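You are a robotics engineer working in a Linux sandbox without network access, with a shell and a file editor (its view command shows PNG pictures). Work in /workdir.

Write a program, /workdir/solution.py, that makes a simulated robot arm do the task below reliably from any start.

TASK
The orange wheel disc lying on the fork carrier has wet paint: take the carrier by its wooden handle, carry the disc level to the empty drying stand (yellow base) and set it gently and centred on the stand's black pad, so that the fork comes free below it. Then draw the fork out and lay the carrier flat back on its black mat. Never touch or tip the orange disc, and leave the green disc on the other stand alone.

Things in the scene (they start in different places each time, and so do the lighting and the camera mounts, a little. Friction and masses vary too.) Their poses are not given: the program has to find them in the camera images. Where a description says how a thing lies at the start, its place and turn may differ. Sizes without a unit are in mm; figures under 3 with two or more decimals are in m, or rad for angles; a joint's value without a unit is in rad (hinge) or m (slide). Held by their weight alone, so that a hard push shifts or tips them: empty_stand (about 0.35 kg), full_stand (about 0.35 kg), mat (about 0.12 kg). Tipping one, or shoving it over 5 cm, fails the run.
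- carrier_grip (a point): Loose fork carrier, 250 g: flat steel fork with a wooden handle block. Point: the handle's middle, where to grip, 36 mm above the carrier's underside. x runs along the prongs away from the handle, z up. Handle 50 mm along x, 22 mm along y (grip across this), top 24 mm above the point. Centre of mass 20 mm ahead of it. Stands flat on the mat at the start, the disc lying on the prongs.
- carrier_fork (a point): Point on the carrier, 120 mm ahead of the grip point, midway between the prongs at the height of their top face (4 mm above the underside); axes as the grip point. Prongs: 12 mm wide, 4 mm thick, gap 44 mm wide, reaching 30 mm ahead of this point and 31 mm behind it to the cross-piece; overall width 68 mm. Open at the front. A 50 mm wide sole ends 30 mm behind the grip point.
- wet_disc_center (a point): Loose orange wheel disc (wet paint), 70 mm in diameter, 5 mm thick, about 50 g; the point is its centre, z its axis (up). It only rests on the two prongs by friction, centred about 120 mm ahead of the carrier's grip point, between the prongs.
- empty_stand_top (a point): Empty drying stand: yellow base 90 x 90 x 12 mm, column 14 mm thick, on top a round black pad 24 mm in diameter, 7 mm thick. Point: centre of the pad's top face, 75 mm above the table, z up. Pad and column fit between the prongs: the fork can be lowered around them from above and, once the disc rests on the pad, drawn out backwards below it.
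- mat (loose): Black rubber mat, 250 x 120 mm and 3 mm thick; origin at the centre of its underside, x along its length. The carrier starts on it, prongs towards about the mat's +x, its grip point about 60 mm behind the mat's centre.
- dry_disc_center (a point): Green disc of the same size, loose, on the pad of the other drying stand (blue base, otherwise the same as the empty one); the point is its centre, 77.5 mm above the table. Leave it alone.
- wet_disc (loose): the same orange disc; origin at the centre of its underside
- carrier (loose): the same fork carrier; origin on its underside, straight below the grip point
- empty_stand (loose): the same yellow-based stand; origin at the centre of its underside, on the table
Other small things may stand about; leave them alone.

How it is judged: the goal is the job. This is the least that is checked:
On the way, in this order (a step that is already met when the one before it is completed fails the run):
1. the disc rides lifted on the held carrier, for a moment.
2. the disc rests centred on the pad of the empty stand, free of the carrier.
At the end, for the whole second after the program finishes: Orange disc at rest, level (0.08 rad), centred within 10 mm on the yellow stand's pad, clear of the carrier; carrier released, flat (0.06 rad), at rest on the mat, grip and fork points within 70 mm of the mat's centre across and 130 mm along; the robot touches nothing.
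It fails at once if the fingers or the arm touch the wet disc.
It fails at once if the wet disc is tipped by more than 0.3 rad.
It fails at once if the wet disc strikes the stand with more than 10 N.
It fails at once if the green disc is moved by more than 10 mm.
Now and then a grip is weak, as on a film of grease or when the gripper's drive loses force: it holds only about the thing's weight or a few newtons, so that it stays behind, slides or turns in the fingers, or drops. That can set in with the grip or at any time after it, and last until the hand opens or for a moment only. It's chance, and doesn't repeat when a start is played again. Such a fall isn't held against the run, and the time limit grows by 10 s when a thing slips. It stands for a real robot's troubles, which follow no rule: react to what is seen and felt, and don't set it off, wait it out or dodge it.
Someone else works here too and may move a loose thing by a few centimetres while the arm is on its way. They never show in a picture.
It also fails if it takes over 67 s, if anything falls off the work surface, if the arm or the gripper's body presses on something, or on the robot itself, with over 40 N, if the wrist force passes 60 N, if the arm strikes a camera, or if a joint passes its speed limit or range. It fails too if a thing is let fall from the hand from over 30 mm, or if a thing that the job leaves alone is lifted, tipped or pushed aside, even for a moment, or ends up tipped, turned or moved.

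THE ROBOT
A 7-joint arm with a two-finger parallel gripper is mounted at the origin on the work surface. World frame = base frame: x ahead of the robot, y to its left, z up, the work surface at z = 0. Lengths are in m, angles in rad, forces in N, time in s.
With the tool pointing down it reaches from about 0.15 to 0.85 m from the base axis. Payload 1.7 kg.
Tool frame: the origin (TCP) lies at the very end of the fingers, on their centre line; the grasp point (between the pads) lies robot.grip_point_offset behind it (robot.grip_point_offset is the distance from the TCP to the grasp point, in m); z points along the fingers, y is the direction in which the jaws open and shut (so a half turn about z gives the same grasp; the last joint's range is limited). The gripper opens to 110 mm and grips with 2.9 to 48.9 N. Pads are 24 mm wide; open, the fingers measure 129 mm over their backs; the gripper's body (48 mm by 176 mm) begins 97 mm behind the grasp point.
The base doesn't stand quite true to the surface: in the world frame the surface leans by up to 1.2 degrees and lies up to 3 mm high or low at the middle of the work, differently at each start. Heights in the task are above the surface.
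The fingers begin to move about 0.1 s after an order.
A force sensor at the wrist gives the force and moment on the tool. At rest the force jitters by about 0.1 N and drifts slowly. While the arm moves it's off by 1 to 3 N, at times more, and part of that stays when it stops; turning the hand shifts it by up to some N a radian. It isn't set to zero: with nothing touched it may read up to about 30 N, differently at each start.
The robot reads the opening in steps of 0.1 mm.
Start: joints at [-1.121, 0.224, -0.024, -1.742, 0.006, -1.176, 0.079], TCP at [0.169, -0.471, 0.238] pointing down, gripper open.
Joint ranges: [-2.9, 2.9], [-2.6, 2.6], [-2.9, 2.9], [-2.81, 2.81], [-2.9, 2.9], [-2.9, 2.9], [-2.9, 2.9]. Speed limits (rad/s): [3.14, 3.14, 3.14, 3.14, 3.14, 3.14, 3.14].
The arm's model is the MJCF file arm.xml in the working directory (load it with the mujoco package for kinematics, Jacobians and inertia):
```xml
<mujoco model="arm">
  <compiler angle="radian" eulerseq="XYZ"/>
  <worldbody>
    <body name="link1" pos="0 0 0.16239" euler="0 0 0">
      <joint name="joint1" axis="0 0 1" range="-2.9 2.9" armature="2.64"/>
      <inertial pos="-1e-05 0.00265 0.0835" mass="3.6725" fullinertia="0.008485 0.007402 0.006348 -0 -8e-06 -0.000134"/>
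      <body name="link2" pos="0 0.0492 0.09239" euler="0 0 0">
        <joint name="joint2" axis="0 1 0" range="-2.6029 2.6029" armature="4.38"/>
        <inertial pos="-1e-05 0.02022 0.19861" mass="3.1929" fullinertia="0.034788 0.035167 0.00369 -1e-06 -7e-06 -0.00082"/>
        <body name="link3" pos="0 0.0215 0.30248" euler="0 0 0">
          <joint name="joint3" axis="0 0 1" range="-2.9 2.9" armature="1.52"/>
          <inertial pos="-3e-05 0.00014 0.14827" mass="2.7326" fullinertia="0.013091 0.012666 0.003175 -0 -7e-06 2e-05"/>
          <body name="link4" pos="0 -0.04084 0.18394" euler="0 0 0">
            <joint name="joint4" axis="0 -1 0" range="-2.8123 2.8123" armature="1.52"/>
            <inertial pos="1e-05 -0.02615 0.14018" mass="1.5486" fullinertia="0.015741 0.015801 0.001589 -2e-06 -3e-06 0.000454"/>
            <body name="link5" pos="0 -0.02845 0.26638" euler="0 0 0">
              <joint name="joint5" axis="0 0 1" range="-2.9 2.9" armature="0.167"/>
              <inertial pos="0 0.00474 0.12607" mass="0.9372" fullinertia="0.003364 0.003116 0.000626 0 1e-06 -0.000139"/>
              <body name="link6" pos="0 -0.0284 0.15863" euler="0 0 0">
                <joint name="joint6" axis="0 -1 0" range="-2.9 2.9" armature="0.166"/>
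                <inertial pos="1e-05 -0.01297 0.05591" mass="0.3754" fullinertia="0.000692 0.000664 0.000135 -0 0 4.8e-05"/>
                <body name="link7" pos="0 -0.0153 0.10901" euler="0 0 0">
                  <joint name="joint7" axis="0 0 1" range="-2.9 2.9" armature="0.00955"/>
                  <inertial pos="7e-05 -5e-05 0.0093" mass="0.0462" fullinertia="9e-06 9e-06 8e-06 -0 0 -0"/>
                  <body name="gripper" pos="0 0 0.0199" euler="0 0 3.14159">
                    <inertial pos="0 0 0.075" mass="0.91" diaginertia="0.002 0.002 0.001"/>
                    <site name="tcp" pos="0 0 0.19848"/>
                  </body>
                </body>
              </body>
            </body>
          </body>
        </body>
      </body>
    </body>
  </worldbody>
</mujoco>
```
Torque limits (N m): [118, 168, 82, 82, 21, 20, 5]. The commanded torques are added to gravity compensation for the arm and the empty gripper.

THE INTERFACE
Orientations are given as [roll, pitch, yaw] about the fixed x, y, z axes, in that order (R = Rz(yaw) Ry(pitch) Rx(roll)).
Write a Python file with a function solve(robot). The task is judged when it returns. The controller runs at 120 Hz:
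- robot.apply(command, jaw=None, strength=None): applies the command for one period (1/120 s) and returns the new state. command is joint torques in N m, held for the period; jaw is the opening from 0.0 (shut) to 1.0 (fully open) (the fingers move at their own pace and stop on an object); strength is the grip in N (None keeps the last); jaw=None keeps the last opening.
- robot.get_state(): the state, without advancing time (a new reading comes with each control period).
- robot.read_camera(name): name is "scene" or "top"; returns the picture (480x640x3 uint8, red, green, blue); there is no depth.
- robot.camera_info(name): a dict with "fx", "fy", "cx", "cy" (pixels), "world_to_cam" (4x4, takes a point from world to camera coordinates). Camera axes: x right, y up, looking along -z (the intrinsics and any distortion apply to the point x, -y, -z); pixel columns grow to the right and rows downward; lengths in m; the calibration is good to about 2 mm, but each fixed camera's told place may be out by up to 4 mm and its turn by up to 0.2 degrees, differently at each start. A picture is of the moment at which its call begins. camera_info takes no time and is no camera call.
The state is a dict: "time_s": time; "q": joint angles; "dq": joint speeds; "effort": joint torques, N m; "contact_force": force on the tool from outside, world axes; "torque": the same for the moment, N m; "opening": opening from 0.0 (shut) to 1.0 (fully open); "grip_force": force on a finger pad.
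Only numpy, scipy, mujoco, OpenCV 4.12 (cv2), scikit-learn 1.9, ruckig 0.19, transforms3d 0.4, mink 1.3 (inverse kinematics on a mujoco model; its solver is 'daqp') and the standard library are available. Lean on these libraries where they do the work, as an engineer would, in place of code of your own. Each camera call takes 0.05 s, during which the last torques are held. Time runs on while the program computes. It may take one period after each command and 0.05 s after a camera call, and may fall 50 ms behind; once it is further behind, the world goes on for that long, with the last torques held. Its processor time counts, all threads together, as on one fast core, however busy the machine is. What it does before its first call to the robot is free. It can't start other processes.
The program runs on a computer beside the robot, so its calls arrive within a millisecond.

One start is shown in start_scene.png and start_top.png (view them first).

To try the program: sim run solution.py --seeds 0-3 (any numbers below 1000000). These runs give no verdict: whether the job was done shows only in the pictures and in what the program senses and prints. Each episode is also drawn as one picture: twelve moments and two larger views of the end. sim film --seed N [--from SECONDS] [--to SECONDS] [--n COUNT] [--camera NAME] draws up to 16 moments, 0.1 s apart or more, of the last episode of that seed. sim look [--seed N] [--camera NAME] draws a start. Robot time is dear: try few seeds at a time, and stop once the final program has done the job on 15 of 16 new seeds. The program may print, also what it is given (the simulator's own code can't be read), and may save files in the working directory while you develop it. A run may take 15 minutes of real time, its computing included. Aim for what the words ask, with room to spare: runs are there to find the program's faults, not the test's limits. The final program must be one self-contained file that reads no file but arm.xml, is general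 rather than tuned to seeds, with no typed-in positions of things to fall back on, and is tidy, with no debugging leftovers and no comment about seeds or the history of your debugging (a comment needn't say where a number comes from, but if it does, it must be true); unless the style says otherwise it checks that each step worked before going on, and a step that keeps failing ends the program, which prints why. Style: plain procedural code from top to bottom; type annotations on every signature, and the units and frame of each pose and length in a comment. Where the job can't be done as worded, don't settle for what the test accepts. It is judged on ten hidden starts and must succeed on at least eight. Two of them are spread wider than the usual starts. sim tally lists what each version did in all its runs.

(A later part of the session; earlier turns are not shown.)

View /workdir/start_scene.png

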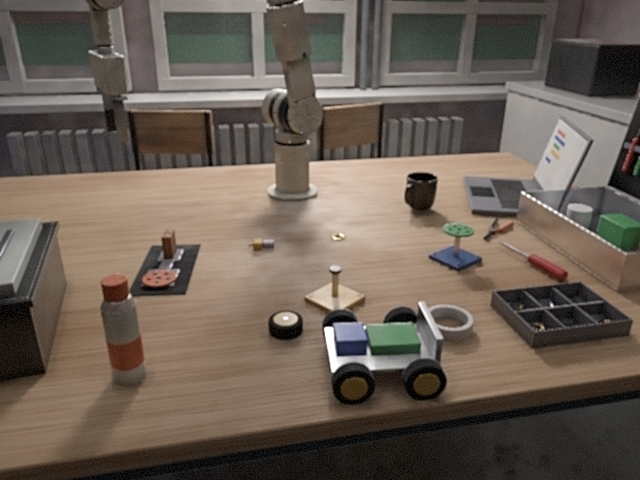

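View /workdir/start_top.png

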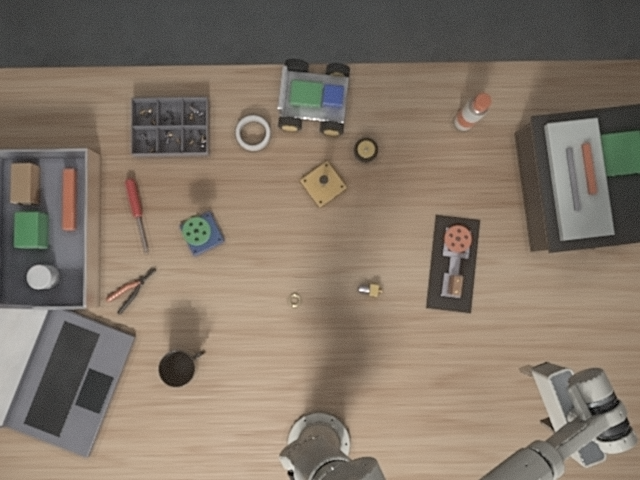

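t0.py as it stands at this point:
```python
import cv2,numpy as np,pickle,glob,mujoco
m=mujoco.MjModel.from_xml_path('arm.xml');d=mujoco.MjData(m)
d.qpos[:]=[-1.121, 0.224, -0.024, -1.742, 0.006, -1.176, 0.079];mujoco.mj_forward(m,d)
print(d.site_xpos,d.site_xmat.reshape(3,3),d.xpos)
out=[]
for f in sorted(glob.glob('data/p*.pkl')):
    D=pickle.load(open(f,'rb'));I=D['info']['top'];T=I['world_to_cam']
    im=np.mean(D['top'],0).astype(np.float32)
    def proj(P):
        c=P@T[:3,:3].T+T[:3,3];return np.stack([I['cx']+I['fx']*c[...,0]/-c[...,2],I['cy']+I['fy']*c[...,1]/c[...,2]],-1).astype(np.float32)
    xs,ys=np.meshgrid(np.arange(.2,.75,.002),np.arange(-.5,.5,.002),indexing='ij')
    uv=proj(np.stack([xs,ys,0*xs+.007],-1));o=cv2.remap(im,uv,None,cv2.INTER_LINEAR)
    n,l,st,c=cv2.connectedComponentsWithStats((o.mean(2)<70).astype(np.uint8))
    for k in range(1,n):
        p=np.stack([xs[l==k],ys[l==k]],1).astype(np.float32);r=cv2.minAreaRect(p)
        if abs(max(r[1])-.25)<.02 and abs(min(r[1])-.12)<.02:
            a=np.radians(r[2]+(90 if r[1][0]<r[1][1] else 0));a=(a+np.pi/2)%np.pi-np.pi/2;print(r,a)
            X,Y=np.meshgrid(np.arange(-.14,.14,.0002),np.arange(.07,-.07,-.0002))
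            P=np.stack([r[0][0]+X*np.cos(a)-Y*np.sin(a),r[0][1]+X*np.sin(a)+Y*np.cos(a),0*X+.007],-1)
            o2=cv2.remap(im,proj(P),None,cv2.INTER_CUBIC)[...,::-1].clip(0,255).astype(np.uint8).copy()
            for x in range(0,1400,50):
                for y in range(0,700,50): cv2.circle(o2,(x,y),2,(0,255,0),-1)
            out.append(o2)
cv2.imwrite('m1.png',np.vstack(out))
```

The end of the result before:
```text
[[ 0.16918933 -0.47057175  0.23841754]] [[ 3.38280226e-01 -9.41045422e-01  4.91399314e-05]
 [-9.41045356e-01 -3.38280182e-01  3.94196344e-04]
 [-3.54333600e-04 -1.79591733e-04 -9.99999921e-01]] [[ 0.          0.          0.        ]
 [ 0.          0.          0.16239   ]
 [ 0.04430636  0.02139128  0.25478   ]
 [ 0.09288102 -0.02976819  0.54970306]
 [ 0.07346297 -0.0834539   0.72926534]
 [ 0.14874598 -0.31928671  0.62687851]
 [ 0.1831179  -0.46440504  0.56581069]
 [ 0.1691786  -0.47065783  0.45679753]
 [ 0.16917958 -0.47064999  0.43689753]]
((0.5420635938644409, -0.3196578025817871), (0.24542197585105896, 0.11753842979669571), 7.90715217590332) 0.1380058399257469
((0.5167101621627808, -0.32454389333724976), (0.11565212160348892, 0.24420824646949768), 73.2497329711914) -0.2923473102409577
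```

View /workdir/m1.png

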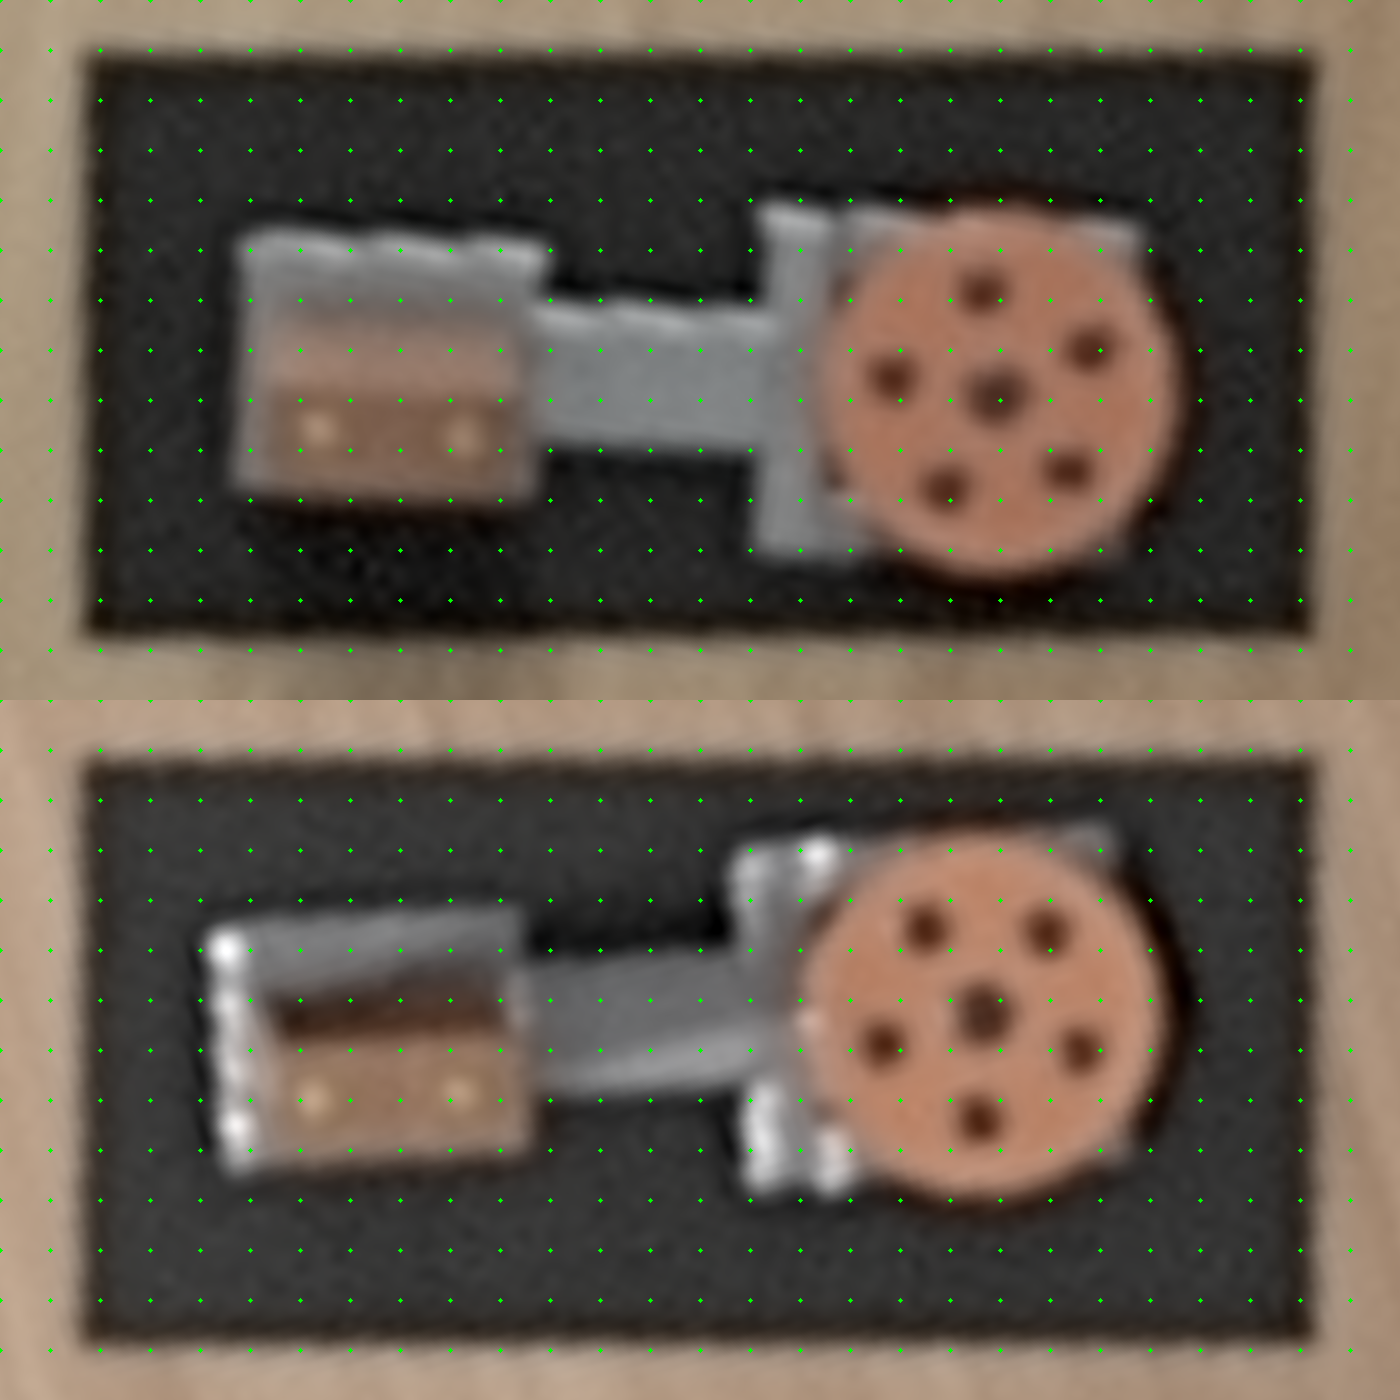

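```bash
cd /workdir; cat > vis.py <<'E'
from dataclasses import dataclass, field
from typing import Any

import cv2
import numpy as np
from scipy.spatial.transform import Rotation

Array = np.ndarray
Shape = list[list[Array]]


def turned(yaw: float, vector: Any) -> Array:
    """A vector or rows of vectors (m), turned by yaw (rad) about z."""
    c, s = np.cos(yaw), np.sin(yaw)
    return np.asarray(vector, float) @ np.array([[c, s, 0], [-s, c, 0], [0, 0, 1]])


def offset(pose: Array, x: float = 0.0, y: float = 0.0, z: float = 0.0) -> Array:
    """The pose shifted by x, y, z (m) along its own axes."""
    return np.append(pose[:3] + turned(pose[3], [x, y, z]), pose[3])


def box(x0: float, x1: float, y0: float, y1: float, z0: float, z1: float) -> Array:
    """Corners (m, object frame) of a box."""
    return np.array([[x, y, z] for x in (x0, x1) for y in (y0, y1) for z in (z0, z1)])


def cylinder(radius: float, z0: float, z1: float) -> Array:
    """Rim points (m, object frame) of a cylinder about the z axis."""
    angles = np.linspace(0, 2 * np.pi, 24, endpoint=False)
    return np.array([[radius * np.cos(a), radius * np.sin(a), z] for a in angles for z in (z0, z1)])


MAT: Shape = [[box(-0.125, 0.125, -0.06, 0.06, 0, 0.003)]]
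DISC: Shape = [[cylinder(0.035, 0, 0.005)]]
STAND: Shape = [[box(-0.045, 0.045, -0.045, 0.045, 0, 0.012)],
                [cylinder(0.007, 0.012, 0.068)], [cylinder(0.012, 0.068, 0.075)]]
CARRIER: Shape = [[box(-0.03, 0.03, -0.025, 0.025, 0, 0.004), box(0.03, 0.075, -0.014, 0.014, 0, 0.004),
                   box(0.075, 0.089, -0.034, 0.034, 0, 0.004), box(0.089, 0.15, 0.022, 0.034, 0, 0.004),
                   box(0.089, 0.15, -0.034, -0.022, 0, 0.004)],
                  [box(-0.025, 0.025, -0.011, 0.011, 0.004, 0.06)]]
LOADED: Shape = CARRIER + [[cylinder(0.035, 0.004, 0.009) + [0.12, 0, 0]]]


@dataclass
class View:
    rgb: Array      # the picture, float32
    lab: Array      # the picture in CIE Lab, lightness halved
    matrix: Array   # 3x4, world (m) to homogeneous pixels
    eye: Array      # the camera's place, m, world


def make_view(picture: Array, info: dict) -> View:
    rgb = picture.astype(np.float32)
    lab = cv2.cvtColor(cv2.GaussianBlur(rgb, (3, 3), 0.6) / 255, cv2.COLOR_RGB2Lab) * np.float32([0.5, 1, 1])
    lens = np.array([[info["fx"], 0, info["cx"]], [0, info["fy"], info["cy"]], [0, 0, 1]])
    to_camera = np.asarray(info["world_to_cam"])
    return View(rgb, lab, lens @ np.diag([1, -1, -1]) @ to_camera[:3], np.linalg.inv(to_camera)[:3, 3])


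def project(view: View, points: Array) -> Array:
    """Pixels of points (m, world)."""
    h = points @ view.matrix[:, :3].T + view.matrix[:, 3]
    return h[..., :2] / h[..., 2:]


def on_plane(view: View, pixel: Array, z: float) -> Array:
    """The point (m, world) at height z (m) that is seen at the pixel."""
    ray = np.linalg.solve(view.matrix[:, :3], np.append(pixel, 1))
    return view.eye + ray * (z - view.eye[2]) / ray[2]


def outline(view: View, shape: Shape, pose: Array) -> tuple[Array, Array]:
    """Points (pixels) and outward normals along the visible edges of a shape at a pose."""
    parts = []
    for level, layer in enumerate(shape):
        for corners in layer:
            hull = cv2.convexHull(project(view, turned(pose[3], corners) + pose[:3]).astype(np.float32))[:, 0]
            sides = np.roll(hull, -1, axis=0) - hull
            lengths = np.linalg.norm(sides, axis=1)
            parts.append((level, hull, sides, lengths, sides[:, ::-1] * [1, -1] / lengths[:, None]))
    points, normals = [], []
    for level, hull, sides, lengths, outward in parts:
        ends = np.cumsum(lengths)
        along = np.arange(0.5, ends[-1], 2.0)
        i = np.searchsorted(ends, along)
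        p, n = hull[i] + sides[i] * (1 - (ends[i] - along) / lengths[i])[:, None], outward[i]
        for other_level, other, _, _, other_outward in parts:
            if other_level >= level and other is not hull:
                free = ((p + n) @ other_outward.T - np.sum(other * other_outward, axis=1)).max(axis=1) > 0
                p, n = p[free], n[free]
        points.append(p)
        normals.append(n)
    return np.vstack(points), np.vstack(normals)


def best_shift(view: View, shape: Shape, pose: Array, reach: float, step: float) -> tuple[Array, float]:
    """The shift (pixels, up to reach) that lays the outline best on edges, and its score from 0 to 1."""
    points, normals = outline(view, shape, pose)
    steps = np.arange(-reach, reach + step / 2, step)
    shifts = np.stack(np.meshgrid(steps, steps), axis=-1).reshape(-1, 2).astype(np.float32)
    inner, outer = (cv2.remap(view.lab, (points + side * normals).astype(np.float32)[:, None] + shifts, None,
                              cv2.INTER_LINEAR, borderMode=cv2.BORDER_REPLICATE) for side in (-1, 1))
    jump = inner - outer
    contrast = np.sqrt(np.einsum("ijk,ijk->ij", jump, jump))
    scores = np.mean(contrast / (contrast + 10), axis=0)
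    return shifts[scores.argmax()], float(scores.max())


def match(view: View, shape: Shape, guess: Array, reach: float, swing: float = 0.0) -> tuple[Array, float]:
    """The pose at the guess's height that fits the picture best, within reach (pixels) and swing (rad)."""
    pose, score = guess, 0.0
    for step, turn in ((1.5, 0.06), (0.5, 0.02), (0.125, 0.005)):
        yaws = pose[3] + turn * np.arange(-np.ceil(swing / turn), np.ceil(swing / turn) + 1)
        tries = [best_shift(view, shape, np.append(pose[:3], yaw), step * np.ceil(reach / step), step) for yaw in yaws]
        best = int(np.argmax([score for _, score in tries]))
        shift, score = tries[best]
        pose = np.append(on_plane(view, project(view, pose[:3]) + shift, pose[2]), yaws[best])
        reach, swing = step, min(swing, turn * 0.74)
    return pose, score


def triangulate(top: View, above: Array, scene: View, aside: Array) -> tuple[Array, float]:
    """The pose on the top camera's ray to `above` nearest the scene camera's ray to `aside`, and the gap (m)."""
    rays = np.column_stack([above[:3] - top.eye, scene.eye - aside[:3]])
    shares = np.linalg.lstsq(rays, scene.eye - top.eye, rcond=None)[0]
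    gap = np.linalg.norm(rays @ shares + top.eye - scene.eye)
    return np.append(top.eye + shares[0] * rays[:, 0], above[3]), float(gap)


CELL = 0.004
GRID = np.stack(np.meshgrid(np.arange(0.1, 0.9, CELL), np.arange(-0.65, 0.65, CELL), indexing="ij"), axis=-1)


def tints(top: View, z: float) -> tuple[Array, Array]:
    """Redness and yellowness over GRID at height z (m), as log colour ratios less those of the bench."""
    pixels = project(top, np.dstack([GRID, np.full(GRID.shape[:2], z)])).astype(np.float32)
    log = np.log(cv2.remap(top.rgb, pixels, None, cv2.INTER_LINEAR) + 20)
    red, yellow = log[..., 0] - log[..., 1], log[..., 1] - log[..., 2]
    return red - np.median(red[::4, ::4]), yellow - np.median(yellow[::4, ::4])


def find_patch(mask: Array, radius: float, z: float) -> tuple[Array, float]:
    """The pose at height z (m) of the best lone patch of this radius (m) in a mask over GRID, and its score."""
    steps = np.arange(-20, 21) * CELL
    r = np.hypot(*np.meshgrid(steps, steps))
    core, ring = r < radius, (r > radius + 0.004) & (r < radius + 0.025)
    response = cv2.filter2D(mask, -1, core / core.sum() - ring / ring.sum())
    return np.append(GRID[np.unravel_index(response.argmax(), response.shape)], [z, 0]), float(response.max())


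def spot_disc(top: View, z: float) -> tuple[Array, float]:
    red, _ = tints(top, z)
    return find_patch(np.clip(red / 0.15, 0, 1), 0.035, z)


def spot_stand(top: View, z: float) -> tuple[Array, float]:
    red, yellow = tints(top, z + 0.012)
    return find_patch(np.clip(yellow / 0.15, 0, 1) * (np.abs(red) < 0.2), 0.05, z)
E
cat > t1.py <<'E'
from vis import *
import pickle,glob,time
cv2.setNumThreads(1)
np.set_printoptions(precision=4,suppress=True,linewidth=200)
def draw(v,items,c,h=60,k=4):
    u=project(v,c[:3]).round().astype(int)
    im=cv2.resize(cv2.getRectSubPix(v.rgb.astype(np.uint8),(2*h+1,2*h+1),(float(u[0]),float(u[1])))[...,::-1],None,fx=k,fy=k,interpolation=cv2.INTER_CUBIC)
    for sh,p in items:
        for q in outline(v,sh,p)[0]: cv2.circle(im,tuple(((q-u+h+.5)*k-.5).round().astype(int).tolist()),1,(0,255,0),-1)
    return im
def percept(top):
    d,sd=spot_disc(top,.007);d,sd2=match(top,DISC,d,4)
    c=[offset(np.append(d[:3],y),-.12,0,-.004) for y in np.arange(-1.5,1.51,.06)]
    c=max(c,key=lambda p:best_shift(top,LOADED,p,1.5,1.5)[1])
    c,sc=match(top,LOADED,c,3,.06)
    m,sm=match(top,MAT,offset(c,.06,0,-.003),9,.24)
    s,ss=spot_stand(top,0);s,ss2=match(top,STAND,s,3,.78)
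    return d,c,m,s,np.array([sd,sd2,sc,sm,ss,ss2])
if __name__=='__main__':
  out=[]
  for f in sorted(glob.glob('data/p*.pkl')):
    D=pickle.load(open(f,'rb'))
    for i in range(3):
        t=time.process_time()
        top,scene=[make_view(D[c][i],D['info'][c]) for c in('top','scene')]
        t1=time.process_time()
        d,c,m,s,sc=percept(top);print(d,c,m,s,sc,t1-t,time.process_time()-t1)
        it=[]
        for sh,p in((DISC,d),(LOADED,c),(MAT,m),(STAND,s)):
            a,q=match(scene,sh,p,10);it.append((sh,a));print('   ',*triangulate(top,p,scene,a),q)
    out.append(np.hstack([draw(top,[(LOADED,c),(MAT,m)],m),draw(top,[(STAND,s)],s),draw(scene,it[1:3],m),draw(scene,it[3:],s)]))
  cv2.imwrite('m1.png',np.vstack(out))
  out=[];S=[]
  for k in range(10,58):
    top=make_view(cv2.imread(f'looks/top_{k}.png')[...,::-1],D['info']['top'])
    d,c,m,s,sc=percept(top);S.append(np.r_[sc,turned(-c[3],d[:3]-c[:3])[:2],turned(-m[3],c[:3]-m[:3])[:2],c[3]-m[3],c[:2],c[3],s[:2]])
    out.append(np.hstack([draw(top,[(LOADED,c),(MAT,m)],m,50,2),draw(top,[(STAND,s)],s,50,2)[:,50:-50]]))
  S=np.array(S);print(S.min(0),S.mean(0),S.max(0),sep='\n')
  cv2.imwrite('m2.png',np.vstack([np.hstack(out[i:i+6]) for i in range(0,48,6)]))
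E
python t1.py
```

View /workdir/m1.png

View /workdir/m2.png

```text
[ 0.6024 -0.3189  0.007   0.    ] [ 0.4809 -0.3319  0.003   0.105 ] [ 0.542  -0.3199  0.      0.14  ] [0.4664 0.3311 0.     0.185 ] [0.9051 0.5888 0.5532 0.5837 0.7859 0.4359] 0.13935894100000001 0.20036665099999995
    [ 0.603  -0.3202  0.0011  0.    ] 0.00724284709488179 0.5968971848487854
    [ 0.4811 -0.3333 -0.0032  0.105 ] 0.007696910894816645 0.44364315271377563
    [ 0.5425 -0.3216 -0.0075  0.14  ] 0.00748456854236656 0.5426133871078491
    [ 0.4665  0.3319 -0.0038  0.185 ] 0.007548361632320311 0.4344850182533264
[ 0.6024 -0.3189  0.007   0.    ] [ 0.4809 -0.3319  0.003   0.105 ] [ 0.5417 -0.3199  0.      0.14  ] [0.4661 0.3311 0.     0.185 ] [0.9067 0.5885 0.5527 0.5834 0.7865 0.4354] 0.01711425000000011 0.19698699099999994
    [ 0.603  -0.3202  0.0011  0.    ] 0.00724284709488179 0.5976768136024475
    [ 0.4811 -0.3333 -0.0032  0.105 ] 0.007696910894816645 0.4429240822792053
    [ 0.5422 -0.3216 -0.0077  0.14  ] 0.007454175428443992 0.5423863530158997
    [ 0.4662  0.332  -0.0042  0.185 ] 0.0072871916867604134 0.43187767267227173
[ 0.6024 -0.3189  0.007   0.    ] [ 0.4809 -0.3319  0.003   0.105 ] [ 0.5417 -0.3199  0.      0.14  ] [0.4664 0.3311 0.     0.185 ] [0.9028 0.589  0.5538 0.584  0.7864 0.435 ] 0.01469629699999997 0.15492488999999998
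    [ 0.603  -0.3202  0.0011  0.    ] 0.00724284709488179 0.5973384976387024
    [ 0.4811 -0.3333 -0.0032  0.105 ] 0.007696910894816645 0.4438723921775818
    [ 0.5422 -0.3216 -0.0077  0.14  ] 0.007454175428443992 0.5432195663452148
    [ 0.4665  0.3319 -0.0038  0.185 ] 0.007548361632320311 0.43210846185684204
[ 0.5727 -0.3333  0.007   0.    ] [ 0.4545 -0.3041  0.003  -0.235 ] [ 0.5165 -0.3257  0.     -0.295 ] [0.645  0.2327 0.     0.325 ] [0.8555 0.6019 0.5583 0.5913 0.7759 0.461 ] 0.018008191000000062 0.19561662700000015
    [ 0.5717 -0.331   0.0177  0.    ] 0.0039953663132251275 0.48807114362716675
    [ 0.4544 -0.3024  0.0115 -0.235 ] 0.002821952707363076 0.5367686748504639
    [ 0.5161 -0.3243  0.0068 -0.295 ] 0.0020868769830363187 0.42426595091819763
    [0.6429 0.2301 0.015  0.325 ] 0.0023189615522539414 0.3768395781517029
[ 0.573  -0.3333  0.007   0.    ] [ 0.4545 -0.3041  0.003  -0.235 ] [ 0.5164 -0.3257  0.     -0.29  ] [0.645 0.233 0.    0.325] [0.8545 0.6022 0.5595 0.5914 0.7731 0.4624] 0.01295437899999996 0.18248697699999994
    [ 0.572  -0.3309  0.0176  0.    ] 0.003994283776717494 0.4876100718975067
    [ 0.4544 -0.3024  0.0111 -0.235 ] 0.0030629656865224044 0.5367963314056396
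    [ 0.5161 -0.3243  0.0068 -0.29  ] 0.0023461506802982444 0.42597997188568115
    [0.6429 0.2304 0.015  0.325 ] 0.0025811377116004095 0.375637948513031
[ 0.5727 -0.3333  0.007   0.    ] [ 0.4545 -0.3041  0.003  -0.235 ] [ 0.5164 -0.3257  0.     -0.29  ] [0.645  0.2327 0.     0.32  ] [0.8549 0.6022 0.5589 0.5911 0.7752 0.4625] 0.013119153999999966 0.18190564700000023
    [ 0.5717 -0.3309  0.0177  0.    ] 0.003995345206448269 0.4883202314376831
    [ 0.4544 -0.3024  0.0111 -0.235 ] 0.00306297043855717 0.5365299582481384
    [ 0.516  -0.3243  0.0068 -0.29  ] 0.0023461543858167787 0.4259334206581116
    [0.6429 0.2301 0.015  0.32  ] 0.0023189615522539414 0.37641310691833496
[ 0.8755  0.5202  0.4338  0.4084  0.5062  0.3005  0.1183 -0.0019 -0.0657 -0.0085 -0.09    0.3607 -0.3743 -0.325   0.4263 -0.3931]
[ 0.9189  0.5749  0.5178  0.5349  0.7148  0.4049  0.1211 -0.     -0.0614 -0.0001  0.0052  0.4788 -0.0172 -0.0279  0.5679 -0.0144]
[ 0.9487  0.6253  0.5813  0.6049  0.7935  0.5041  0.1237  0.0017 -0.0558  0.0075  0.085   0.6061  0.3785  0.36    0.7123  0.3353]
```

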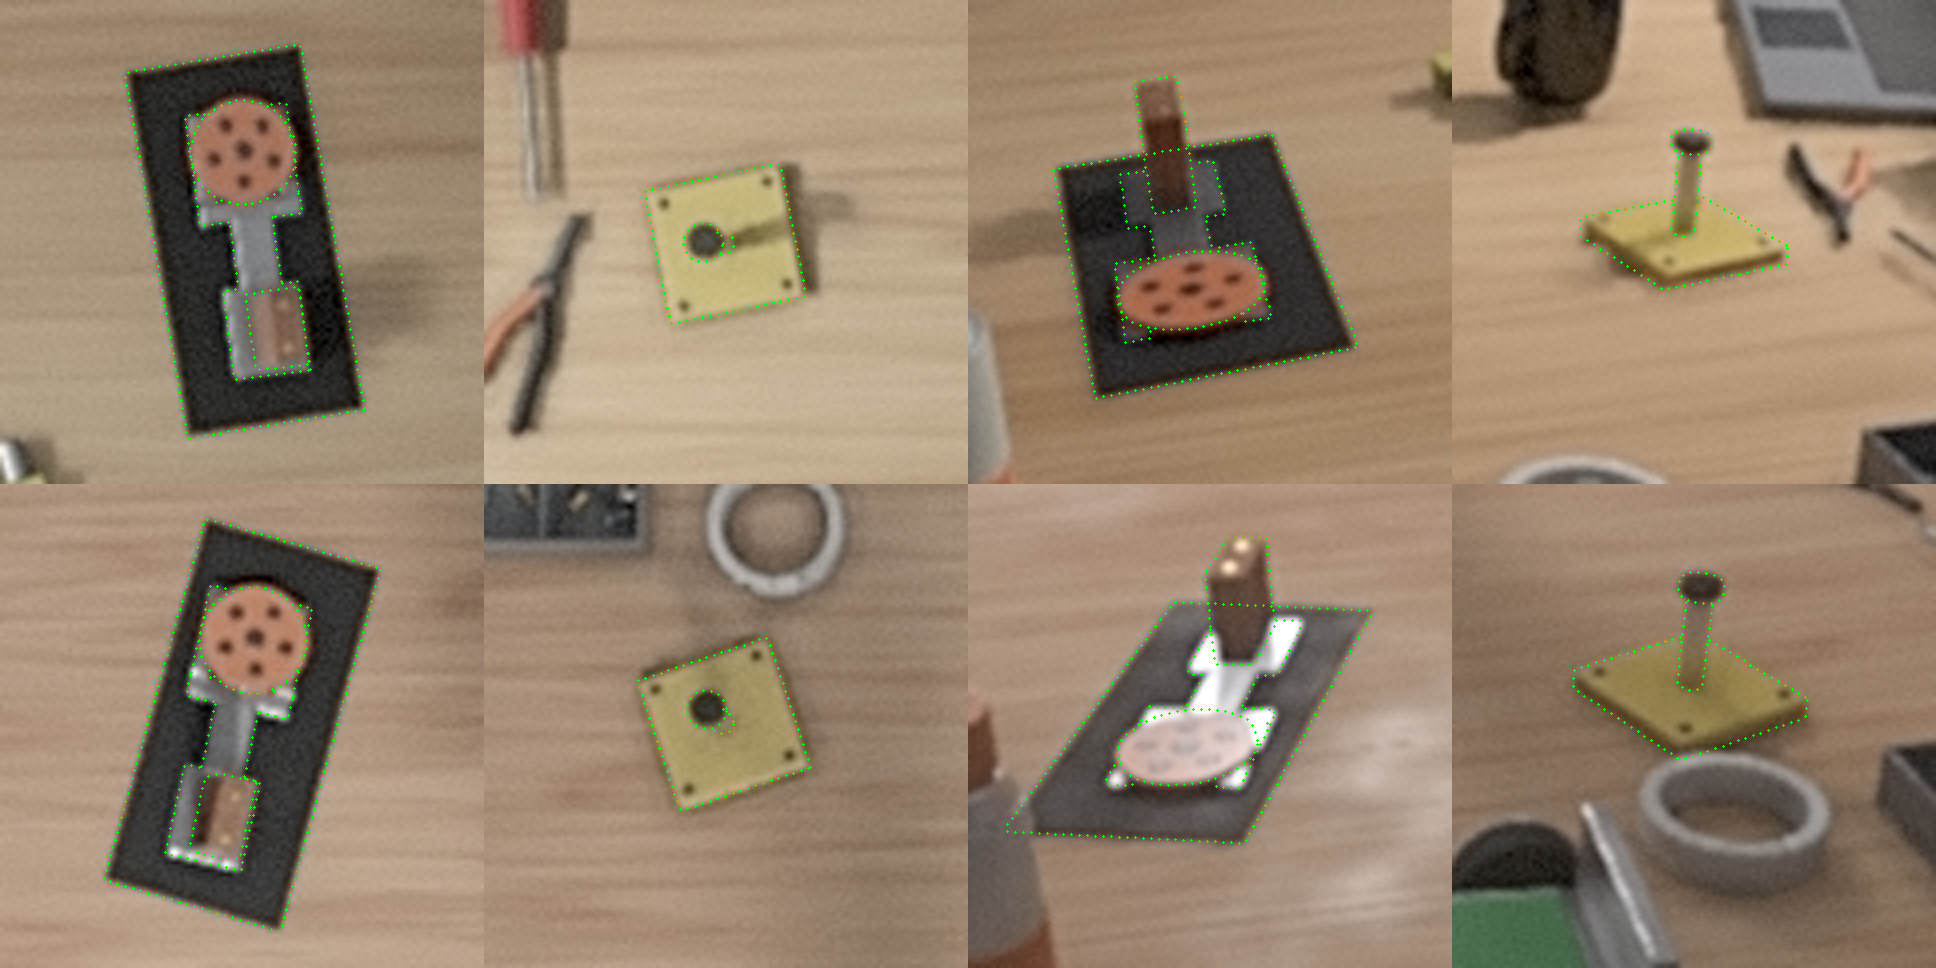

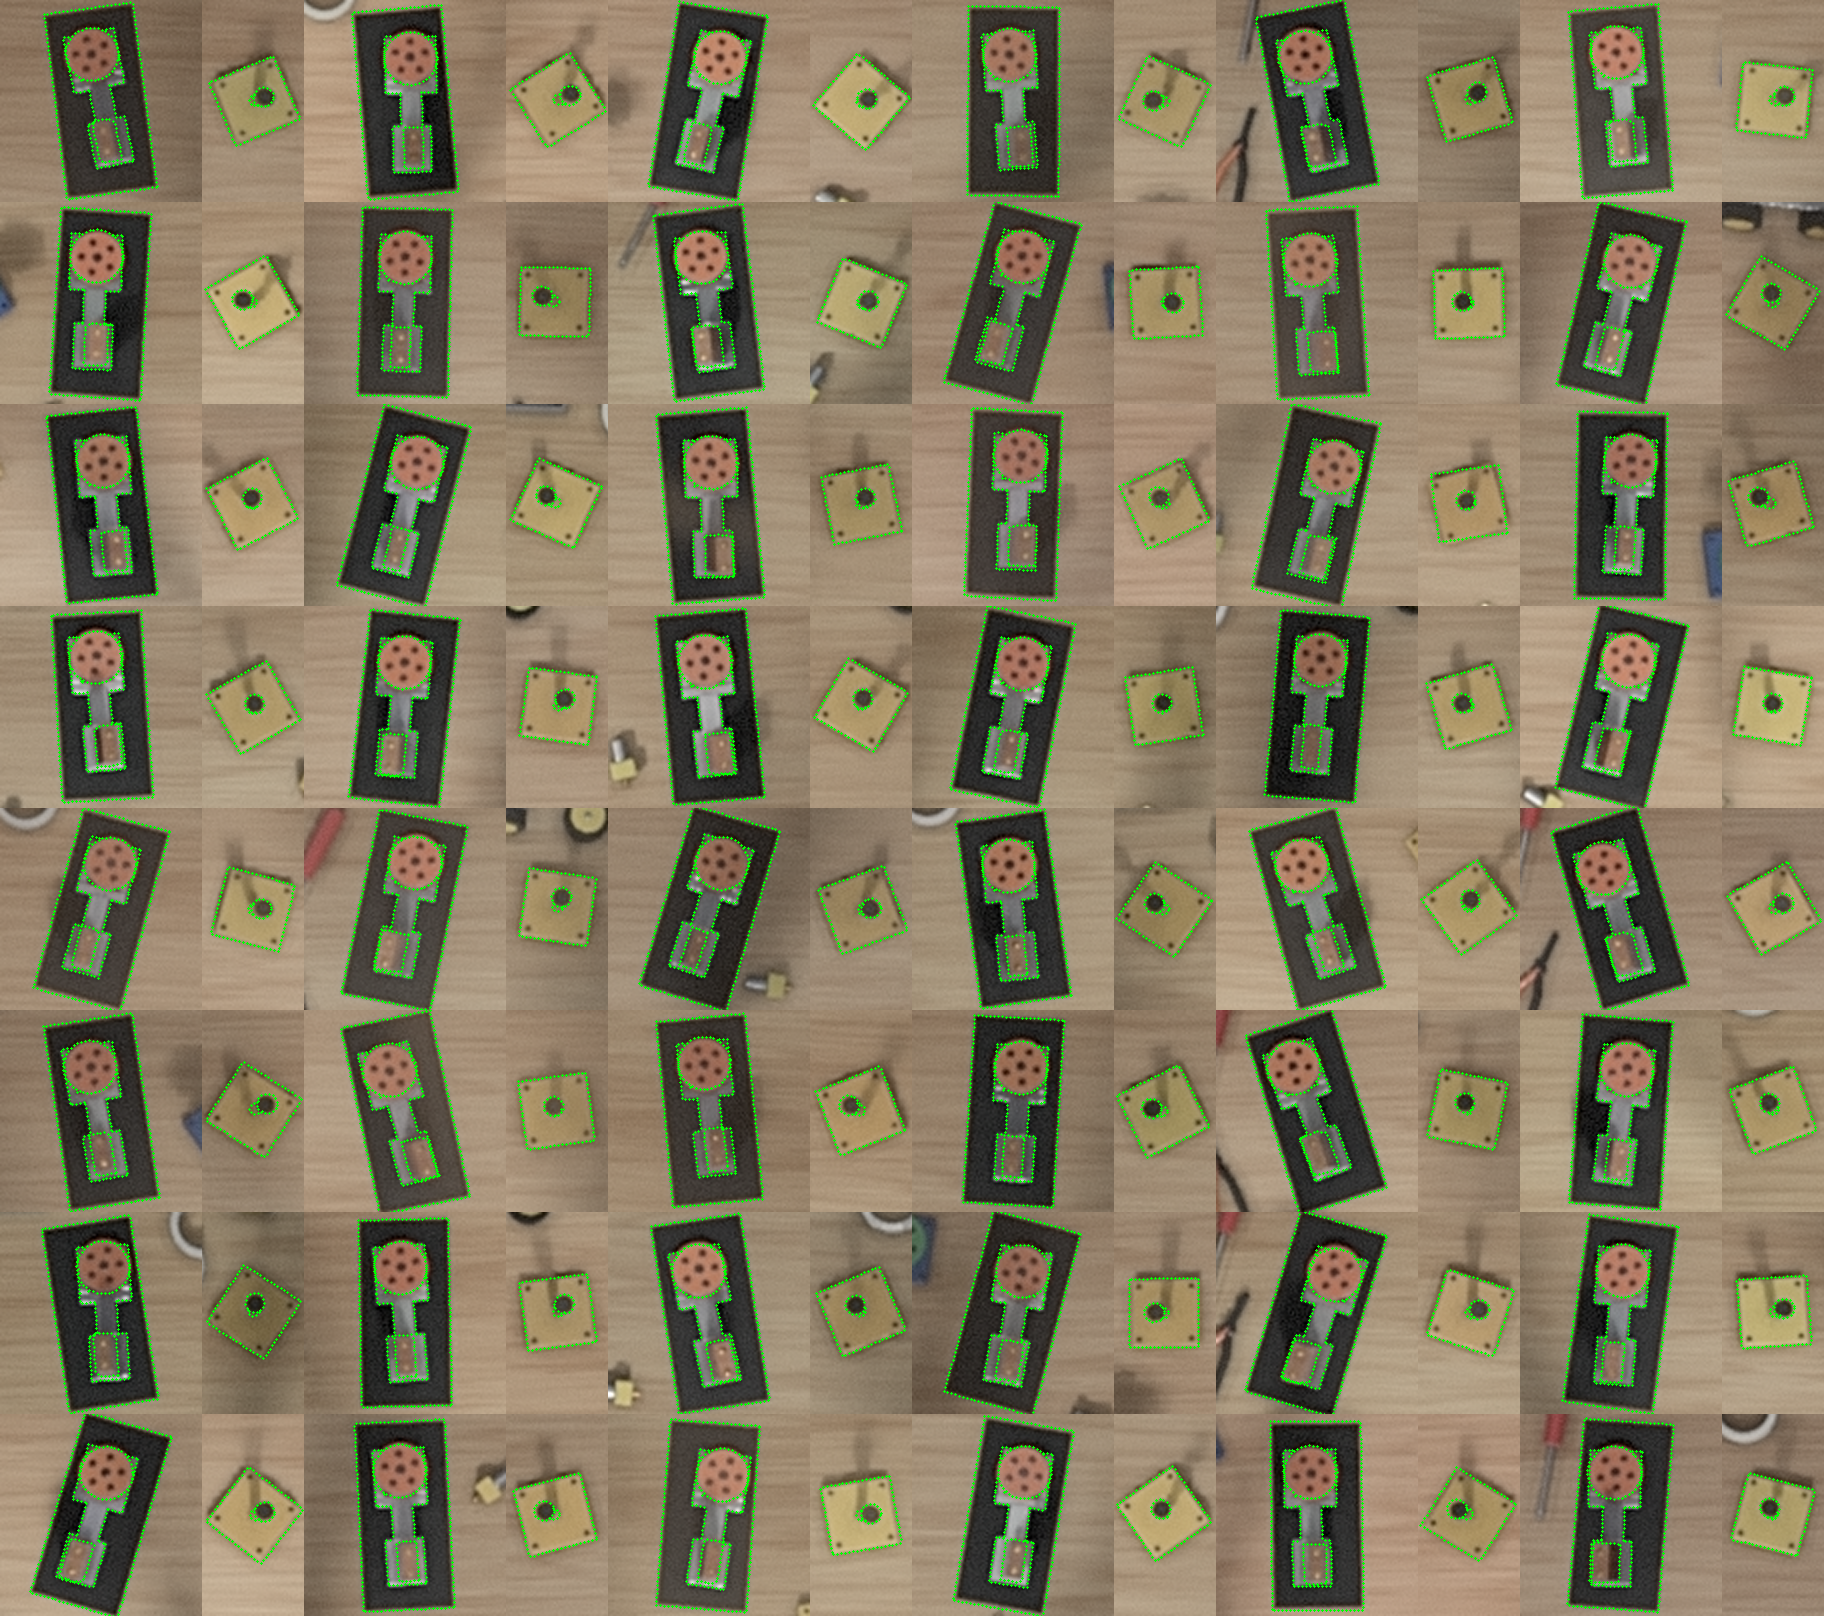

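```bash
cd /workdir; cat > ctl.py <<'E'

import mink, mujoco, ruckig
DT = 1/120
cv2.setNumThreads(1)

@dataclass
class Arm:
    robot: Any
    model: Any
    data: Any
    ik: Any
    task: Any
    posture: Any
    state: dict
    pose: Array
    speed: Array = field(default_factory=lambda: np.zeros(7))
    integral: Array = field(default_factory=lambda: np.zeros(7))
    steady: Array = field(default_factory=lambda: np.zeros(7))
    jaw: float = 1.0
    load: float = 0.0

def hand_rotation(yaw):
    return Rotation.from_euler("xyz", [np.pi, 0, yaw]).as_matrix()

def make_arm(robot):
    model = mujoco.MjModel.from_xml_path("arm.xml")
    model.opt.gravity[:] = 0
    state = robot.get_state()
    ik = mink.Configuration(model, state["q"])
    posture = mink.PostureTask(model, cost=[0,0,0.02,0,0,0,0])
    posture.set_target(state["q"])
    tcp = ik.get_transform_frame_to_world("tcp", "site")
    R = tcp.rotation().as_matrix()
    pose = np.append(tcp.translation(), np.arctan2(R[1,0],R[0,0]))
    return Arm(robot, model, mujoco.MjData(model), ik, mink.FrameTask("tcp","site",1.0,1.0), posture, state, pose)

def tick(arm, pose):
    before = arm.ik.q
    arm.pose = pose
    arm.task.set_target(mink.SE3.from_rotation_and_translation(mink.SO3.from_matrix(hand_rotation(pose[3])), pose[:3]))
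    speed = mink.solve_ik(arm.ik, [arm.task, arm.posture], DT, "daqp", damping=1e-6)
    arm.ik.integrate_inplace(speed, DT)
    accel = np.clip((speed-arm.speed)/DT,-8,8)
    mean = (speed+arm.speed)/2
    arm.speed = speed
    d = arm.data
    d.qpos[:], d.qvel[:] = arm.state["q"], mean
    mujoco.mj_forward(arm.model, d)
    M = np.zeros((7,7)); mujoco.mj_fullM(arm.model, M, d.qM) if hasattr(d,'qM') else mujoco.mj_fullM(arm.model, d, M)
    J = np.zeros((3,7)); mujoco.mj_jacSite(arm.model, d, J, None, 0)
    e, de = before-arm.state["q"], mean-arm.state["dq"]
    G = M+np.diag([0,0,0,0,.05,.05,.01])
    spring = G@(28**2*e)
    arm.integral = np.clip(arm.integral+5*spring*DT, -np.array([8,8,8,8,3,3,1]), np.array([8,8,8,8,3,3,1]))
    tau = M@accel+d.qfrc_bias+spring+G@(40*de)+arm.integral+J[2]*arm.load
    arm.steady += 0.15*(tau-arm.steady)
    arm.state = arm.robot.apply(tau, arm.jaw, 45.0)
    if hasattr(arm.robot,'note'): arm.robot.note(np.r_[pose,d.site_xpos[0],e])

def hold(arm, secs):
    for _ in range(round(secs/DT)): tick(arm, arm.pose)

def move(arm, goal, speed, accel=0.6, stop=None):
    otg, inp, out = ruckig.Ruckig(4, DT), ruckig.InputParameter(4), ruckig.OutputParameter(4)
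    inp.current_position, inp.target_position = arm.pose.tolist(), goal.tolist()
    sc=np.array([1,1,1,3.5])
    inp.max_velocity, inp.max_acceleration, inp.max_jerk = (sc*speed).tolist(), (sc*accel).tolist(), (sc*accel*8).tolist()
    inp.synchronization = ruckig.Synchronization.Phase
    while True:
        r = otg.update(inp,out); out.pass_to_input(inp)
        tick(arm, np.array(out.new_position))
        if stop and stop(): return True
        if r != ruckig.Result.Working: return False

def look(arm, name):
    arm.state = arm.robot.apply(arm.steady, arm.jaw)
    v = make_view(arm.robot.read_camera(name), arm.robot.camera_info(name))
    arm.state = arm.robot.get_state()
    return v

def stereo(top, scene, shape, p):
    a,q = match(scene, shape, p, 10)
    r,gap = triangulate(top,p,scene,a)
    return r

def solve(robot):
    np.set_printoptions(precision=4,suppress=True,linewidth=200)
    arm = make_arm(robot)
    def P(*a): print(f'{robot.get_state()["time_s"]:.2f}',*a)
    top, scene = look(arm,'top'), look(arm,'scene')
    d,sd=spot_disc(top,.007);d,sd2=match(top,DISC,d,4)
    c=[offset(np.append(d[:3],y),-.12,0,-.004) for y in np.arange(-1.5,1.51,.06)]
    c=max(c,key=lambda p:best_shift(top,LOADED,p,1.5,1.5)[1])
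    c,sc=match(top,LOADED,c,3,.06)
    m,sm=match(top,MAT,offset(c,.06,0,-.003),9,.24)
    s,ss=spot_stand(top,0);s,ss2=match(top,STAND,s,3,.78)
    c=stereo(top,scene,LOADED,c); s=stereo(top,scene,STAND,s); m=stereo(top,scene,MAT,m)
    P('c',c,'s',s,'m',m)
    arm.state=robot.get_state()
    arm.jaw=.7
    H=.0245
    move(arm, offset(c,z=.13),.45,1.0)
    move(arm, offset(c,z=.09),.2,1.0); hold(arm,.2)
    top, scene = look(arm,'top'), look(arm,'scene')
    c2,q=match(top,LOADED,c,20); P('again',c2-c,q)
    if np.linalg.norm(c2-c)>.006: c,q=match(top,LOADED,c2,4,.3); move(arm, offset(c,z=.09),.2,1.0)
    move(arm, offset(c,z=H),.1); hold(arm,.2)
    top, scene = look(arm,'top'), look(arm,'scene')
    arm.jaw=0; hold(arm,1.2); P('grip',arm.state['opening']*.11,arm.state['grip_force'])
    move(arm, offset(c,z=H+.012),.04); hold(arm,.3)
    top, scene = look(arm,'top'), look(arm,'scene')
    up=offset(c,z=H+.11)
    move(arm, up,.15)
    yaw=np.arctan2(s[1],s[0]); sp=np.append(s[:3],yaw)
    move(arm, offset(sp,-.12-.09,0,H+.11),.3); hold(arm,.3)
    top, scene = look(arm,'top'), look(arm,'scene')
    s2,q=spot_stand(top,s[2]); s2,q=match(top,STAND,s2,4,.78); P('stand',s2-s,q)
    sp[:2]=s2[:2]
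    e=offset(arm.pose,.12,0,-H+.004)
    d,q=match(top,DISC,e,6); d=stereo(top,scene,DISC,d); err=turned(-yaw,(d-e)[:3]); P('disc',err,q)
    err[2]=np.clip(err[2],-.01,.01)
    move(arm, offset(sp,-.12-err[0],-err[1],H+.10-err[2]),.15); hold(arm,.3)
    top, scene = look(arm,'top'), look(arm,'scene')
    move(arm, offset(arm.pose,z=-.048),.025); hold(arm,.3)
    top, scene = look(arm,'top'), look(arm,'scene')
    move(arm, offset(arm.pose,x=-.09),.1); hold(arm,.3)
    top, scene = look(arm,'top'), look(arm,'scene')
    d,q=match(top,DISC,offset(sp,z=.075),6); P('placed',d-sp,q)
    move(arm, offset(arm.pose,z=.06),.15)
    m2,q=match(top,MAT,m,20,.2);P('mat',m2-m,q)
    back=offset(m2,-.06); back[2]=c[2]
    move(arm, offset(back,z=H+.11),.3); hold(arm,.2)
    top, scene = look(arm,'top'), look(arm,'scene')
    move(arm, offset(back,z=H+.012),.15); hold(arm,.3)
    f0=arm.state['contact_force'][2]
    hit=move(arm, offset(back,z=H-.008),.012,stop=lambda:arm.state['contact_force'][2]-f0>5); P('hit',hit,arm.pose-back)
    hold(arm,.2); arm.jaw=.7; hold(arm,.8)
    move(arm, offset(back,z=.15),.2); hold(arm,.2)
    top, scene = look(arm,'top'), look(arm,'scene')
E
cat > wrap.py <<'E'

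import pickle as _pk, time as _tm
_solve = solve
class _Log:
    def __init__(s, r): s.r=r; s.grip_point_offset=r.grip_point_offset; s.L=[]; s.I=[]; s.N=[]
    def get_state(s): return s.r.get_state()
    def camera_info(s,n): return s.r.camera_info(n)
    def note(s,a): s.N.append(np.r_[s.L[-1][0],a])
    def apply(s,c,jaw=None,strength=None):
        t=s.r.apply(c,jaw,strength)
        s.L.append(np.r_[t['time_s'],t['q'],t['dq'],t['contact_force'],t['torque'],t['opening'],t['grip_force'],c,-1 if jaw is None else jaw]); return t
    def read_camera(s,n):
        st=s.r.get_state(); im=s.r.read_camera(n); s.I.append((st['time_s'],n,im,st['q'])); return im
def solve(robot):
    g=_Log(robot)
    try: _solve(g)
    finally:
        info={c:robot.camera_info(c) for c in('top','scene')}
        name='data/r%05d_%d.pkl'%(abs(info['top']['world_to_cam'][0,3])*1e7%1e5,_tm.time()%1e5)
        _pk.dump(dict(L=np.array(g.L),N=np.array(g.N),I=g.I,info=info),open(name,'wb')); print('log',name)
E
python -c "
import mujoco,mink;print(mujoco.__version__);print(mujoco.mj_fullM.__doc__); import matplotlib"
cat vis.py ctl.py wrap.py > dev.py
cat > fake.py <<'E'
import mujoco,numpy as np,pickle,glob,time,sys
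class Fake:
    grip_point_offset=.0115
    def __init__(s):
        s.m=mujoco.MjModel.from_xml_path('arm.xml');s.m.opt.gravity[:]=0;s.m.opt.timestep=1/480;s.m.dof_frictionloss[:]=[1,1,.8,.8,.3,.3,.1];s.d=mujoco.MjData(s.m)
        s.d.qpos[:]=[-1.121, 0.224, -0.024, -1.742, 0.006, -1.176, 0.079];s.D=pickle.load(open(sorted(glob.glob('data/p*'))[0],'rb'));s.u=np.zeros(7)
    def get_state(s): return dict(time_s=s.d.time,q=s.d.qpos.copy(),dq=s.d.qvel+np.random.randn(7)*.003,contact_force=np.zeros(3),torque=np.zeros(3),opening=.2,grip_force=40)
    def apply(s,c,jaw=None,strength=None):
        s.d.qfrc_applied[:]=c;mujoco.mj_step(s.m,s.d,4);return s.get_state()
    def read_camera(s,n): mujoco.mj_step(s.m,s.d,24);return s.D[n][0]
    def camera_info(s,n): return s.D['info'][n]
import dev
g=dev._Log(Fake());t=time.process_time();dev._solve(g);print((time.process_time()-t)/len(g.L))
N=np.array(g.N);print(np.abs(N[:,8:]).max(0),np.abs(np.array(g.L)[:,8:15]).max(0))
E
python fake.py
```

```text
3.10.0
mj_fullM(m: mujoco._structs.MjModel, d: mujoco._structs.MjData, dst: typing.Annotated[numpy.typing.NDArray[numpy.float64], "[m, n]", "flags.writeable", "flags.c_contiguous"]) -> None

Convert sparse inertia matrix into full (i.e. dense) matrix.

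0.12 c [ 0.4811 -0.3333 -0.0032  0.105 ] s [ 0.4665  0.3319 -0.0038  0.185 ] m [ 0.5425 -0.3216 -0.0075  0.14  ]
Traceback (most recent call last):
  File "<string>", line 2, in <module>
    import mujoco,mink;print(mujoco.__version__);print(mujoco.mj_fullM.__doc__); import matplotlib
                                                                                 ^^^^^^^^^^^^^^^^^
ModuleNotFoundError: No module named 'matplotlib'
Traceback (most recent call last):
  File "/workdir/fake.py", line 13, in <module>
    g=dev._Log(Fake());t=time.process_time();dev._solve(g);print((time.process_time()-t)/len(g.L))
                                             ~~~~~~~~~~^^^
  File "/workdir/dev.py", line 261, in solve
    move(arm, offset(c,z=.13),.45,1.0)
    ~~~~^^^^^^^^^^^^^^^^^^^^^^^^^^^^^^
  File "/workdir/dev.py", line 230, in move
    tick(arm, np.array(out.new_position))
    ~~~~^^^^^^^^^^^^^^^^^^^^^^^^^^^^^^^^^
  File "/workdir/dev.py", line 208, in tick
    M = np.zeros((7,7)); mujoco.mj_fullM(arm.model, M, d.qM) if hasattr(d,'qM') else mujoco.mj_fullM(arm.model, d, M)
                         ~~~~~~~~~~~~~~~^^^^^^^^^^^^^^^^^^^^
TypeError: mj_fullM(): incompatible function arguments. The following argument types are supported:
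    1. (m: mujoco._structs.MjModel, d: mujoco._structs.MjData, dst: typing.Annotated[numpy.typing.NDArray[numpy.float64], "[m, n]", "flags.writeable", "flags.c_contiguous"]) -> None

Invoked with: <mujoco._structs.MjModel object at 0x7f2b83b42ab0>, array([[0., 0., 0., 0., 0., 0., 0.],
       [0., 0., 0., 0., 0., 0., 0.],
       [0., 0., 0., 0., 0., 0., 0.],
       [0., 0., 0., 0., 0., 0., 0.],
       [0., 0., 0., 0., 0., 0., 0.],
       [0., 0., 0., 0., 0., 0., 0.],
       [0., 0., 0., 0., 0., 0., 0.]]), array([ 3.3607,  6.1607, -0.1181,  2.0149,  0.1211,  0.5479,  2.066 ,  0.0405, -0.3472,  0.0184,  0.2064, -0.0255,  0.0892,  0.022 ,  0.096 ,  0.2083, -0.0036,  0.077 ,  0.0229,  0.0236,  0.0084,
        0.0106, -0.    ,  0.0004, -0.    , -0.001 , -0.    , -0.001 ])
```

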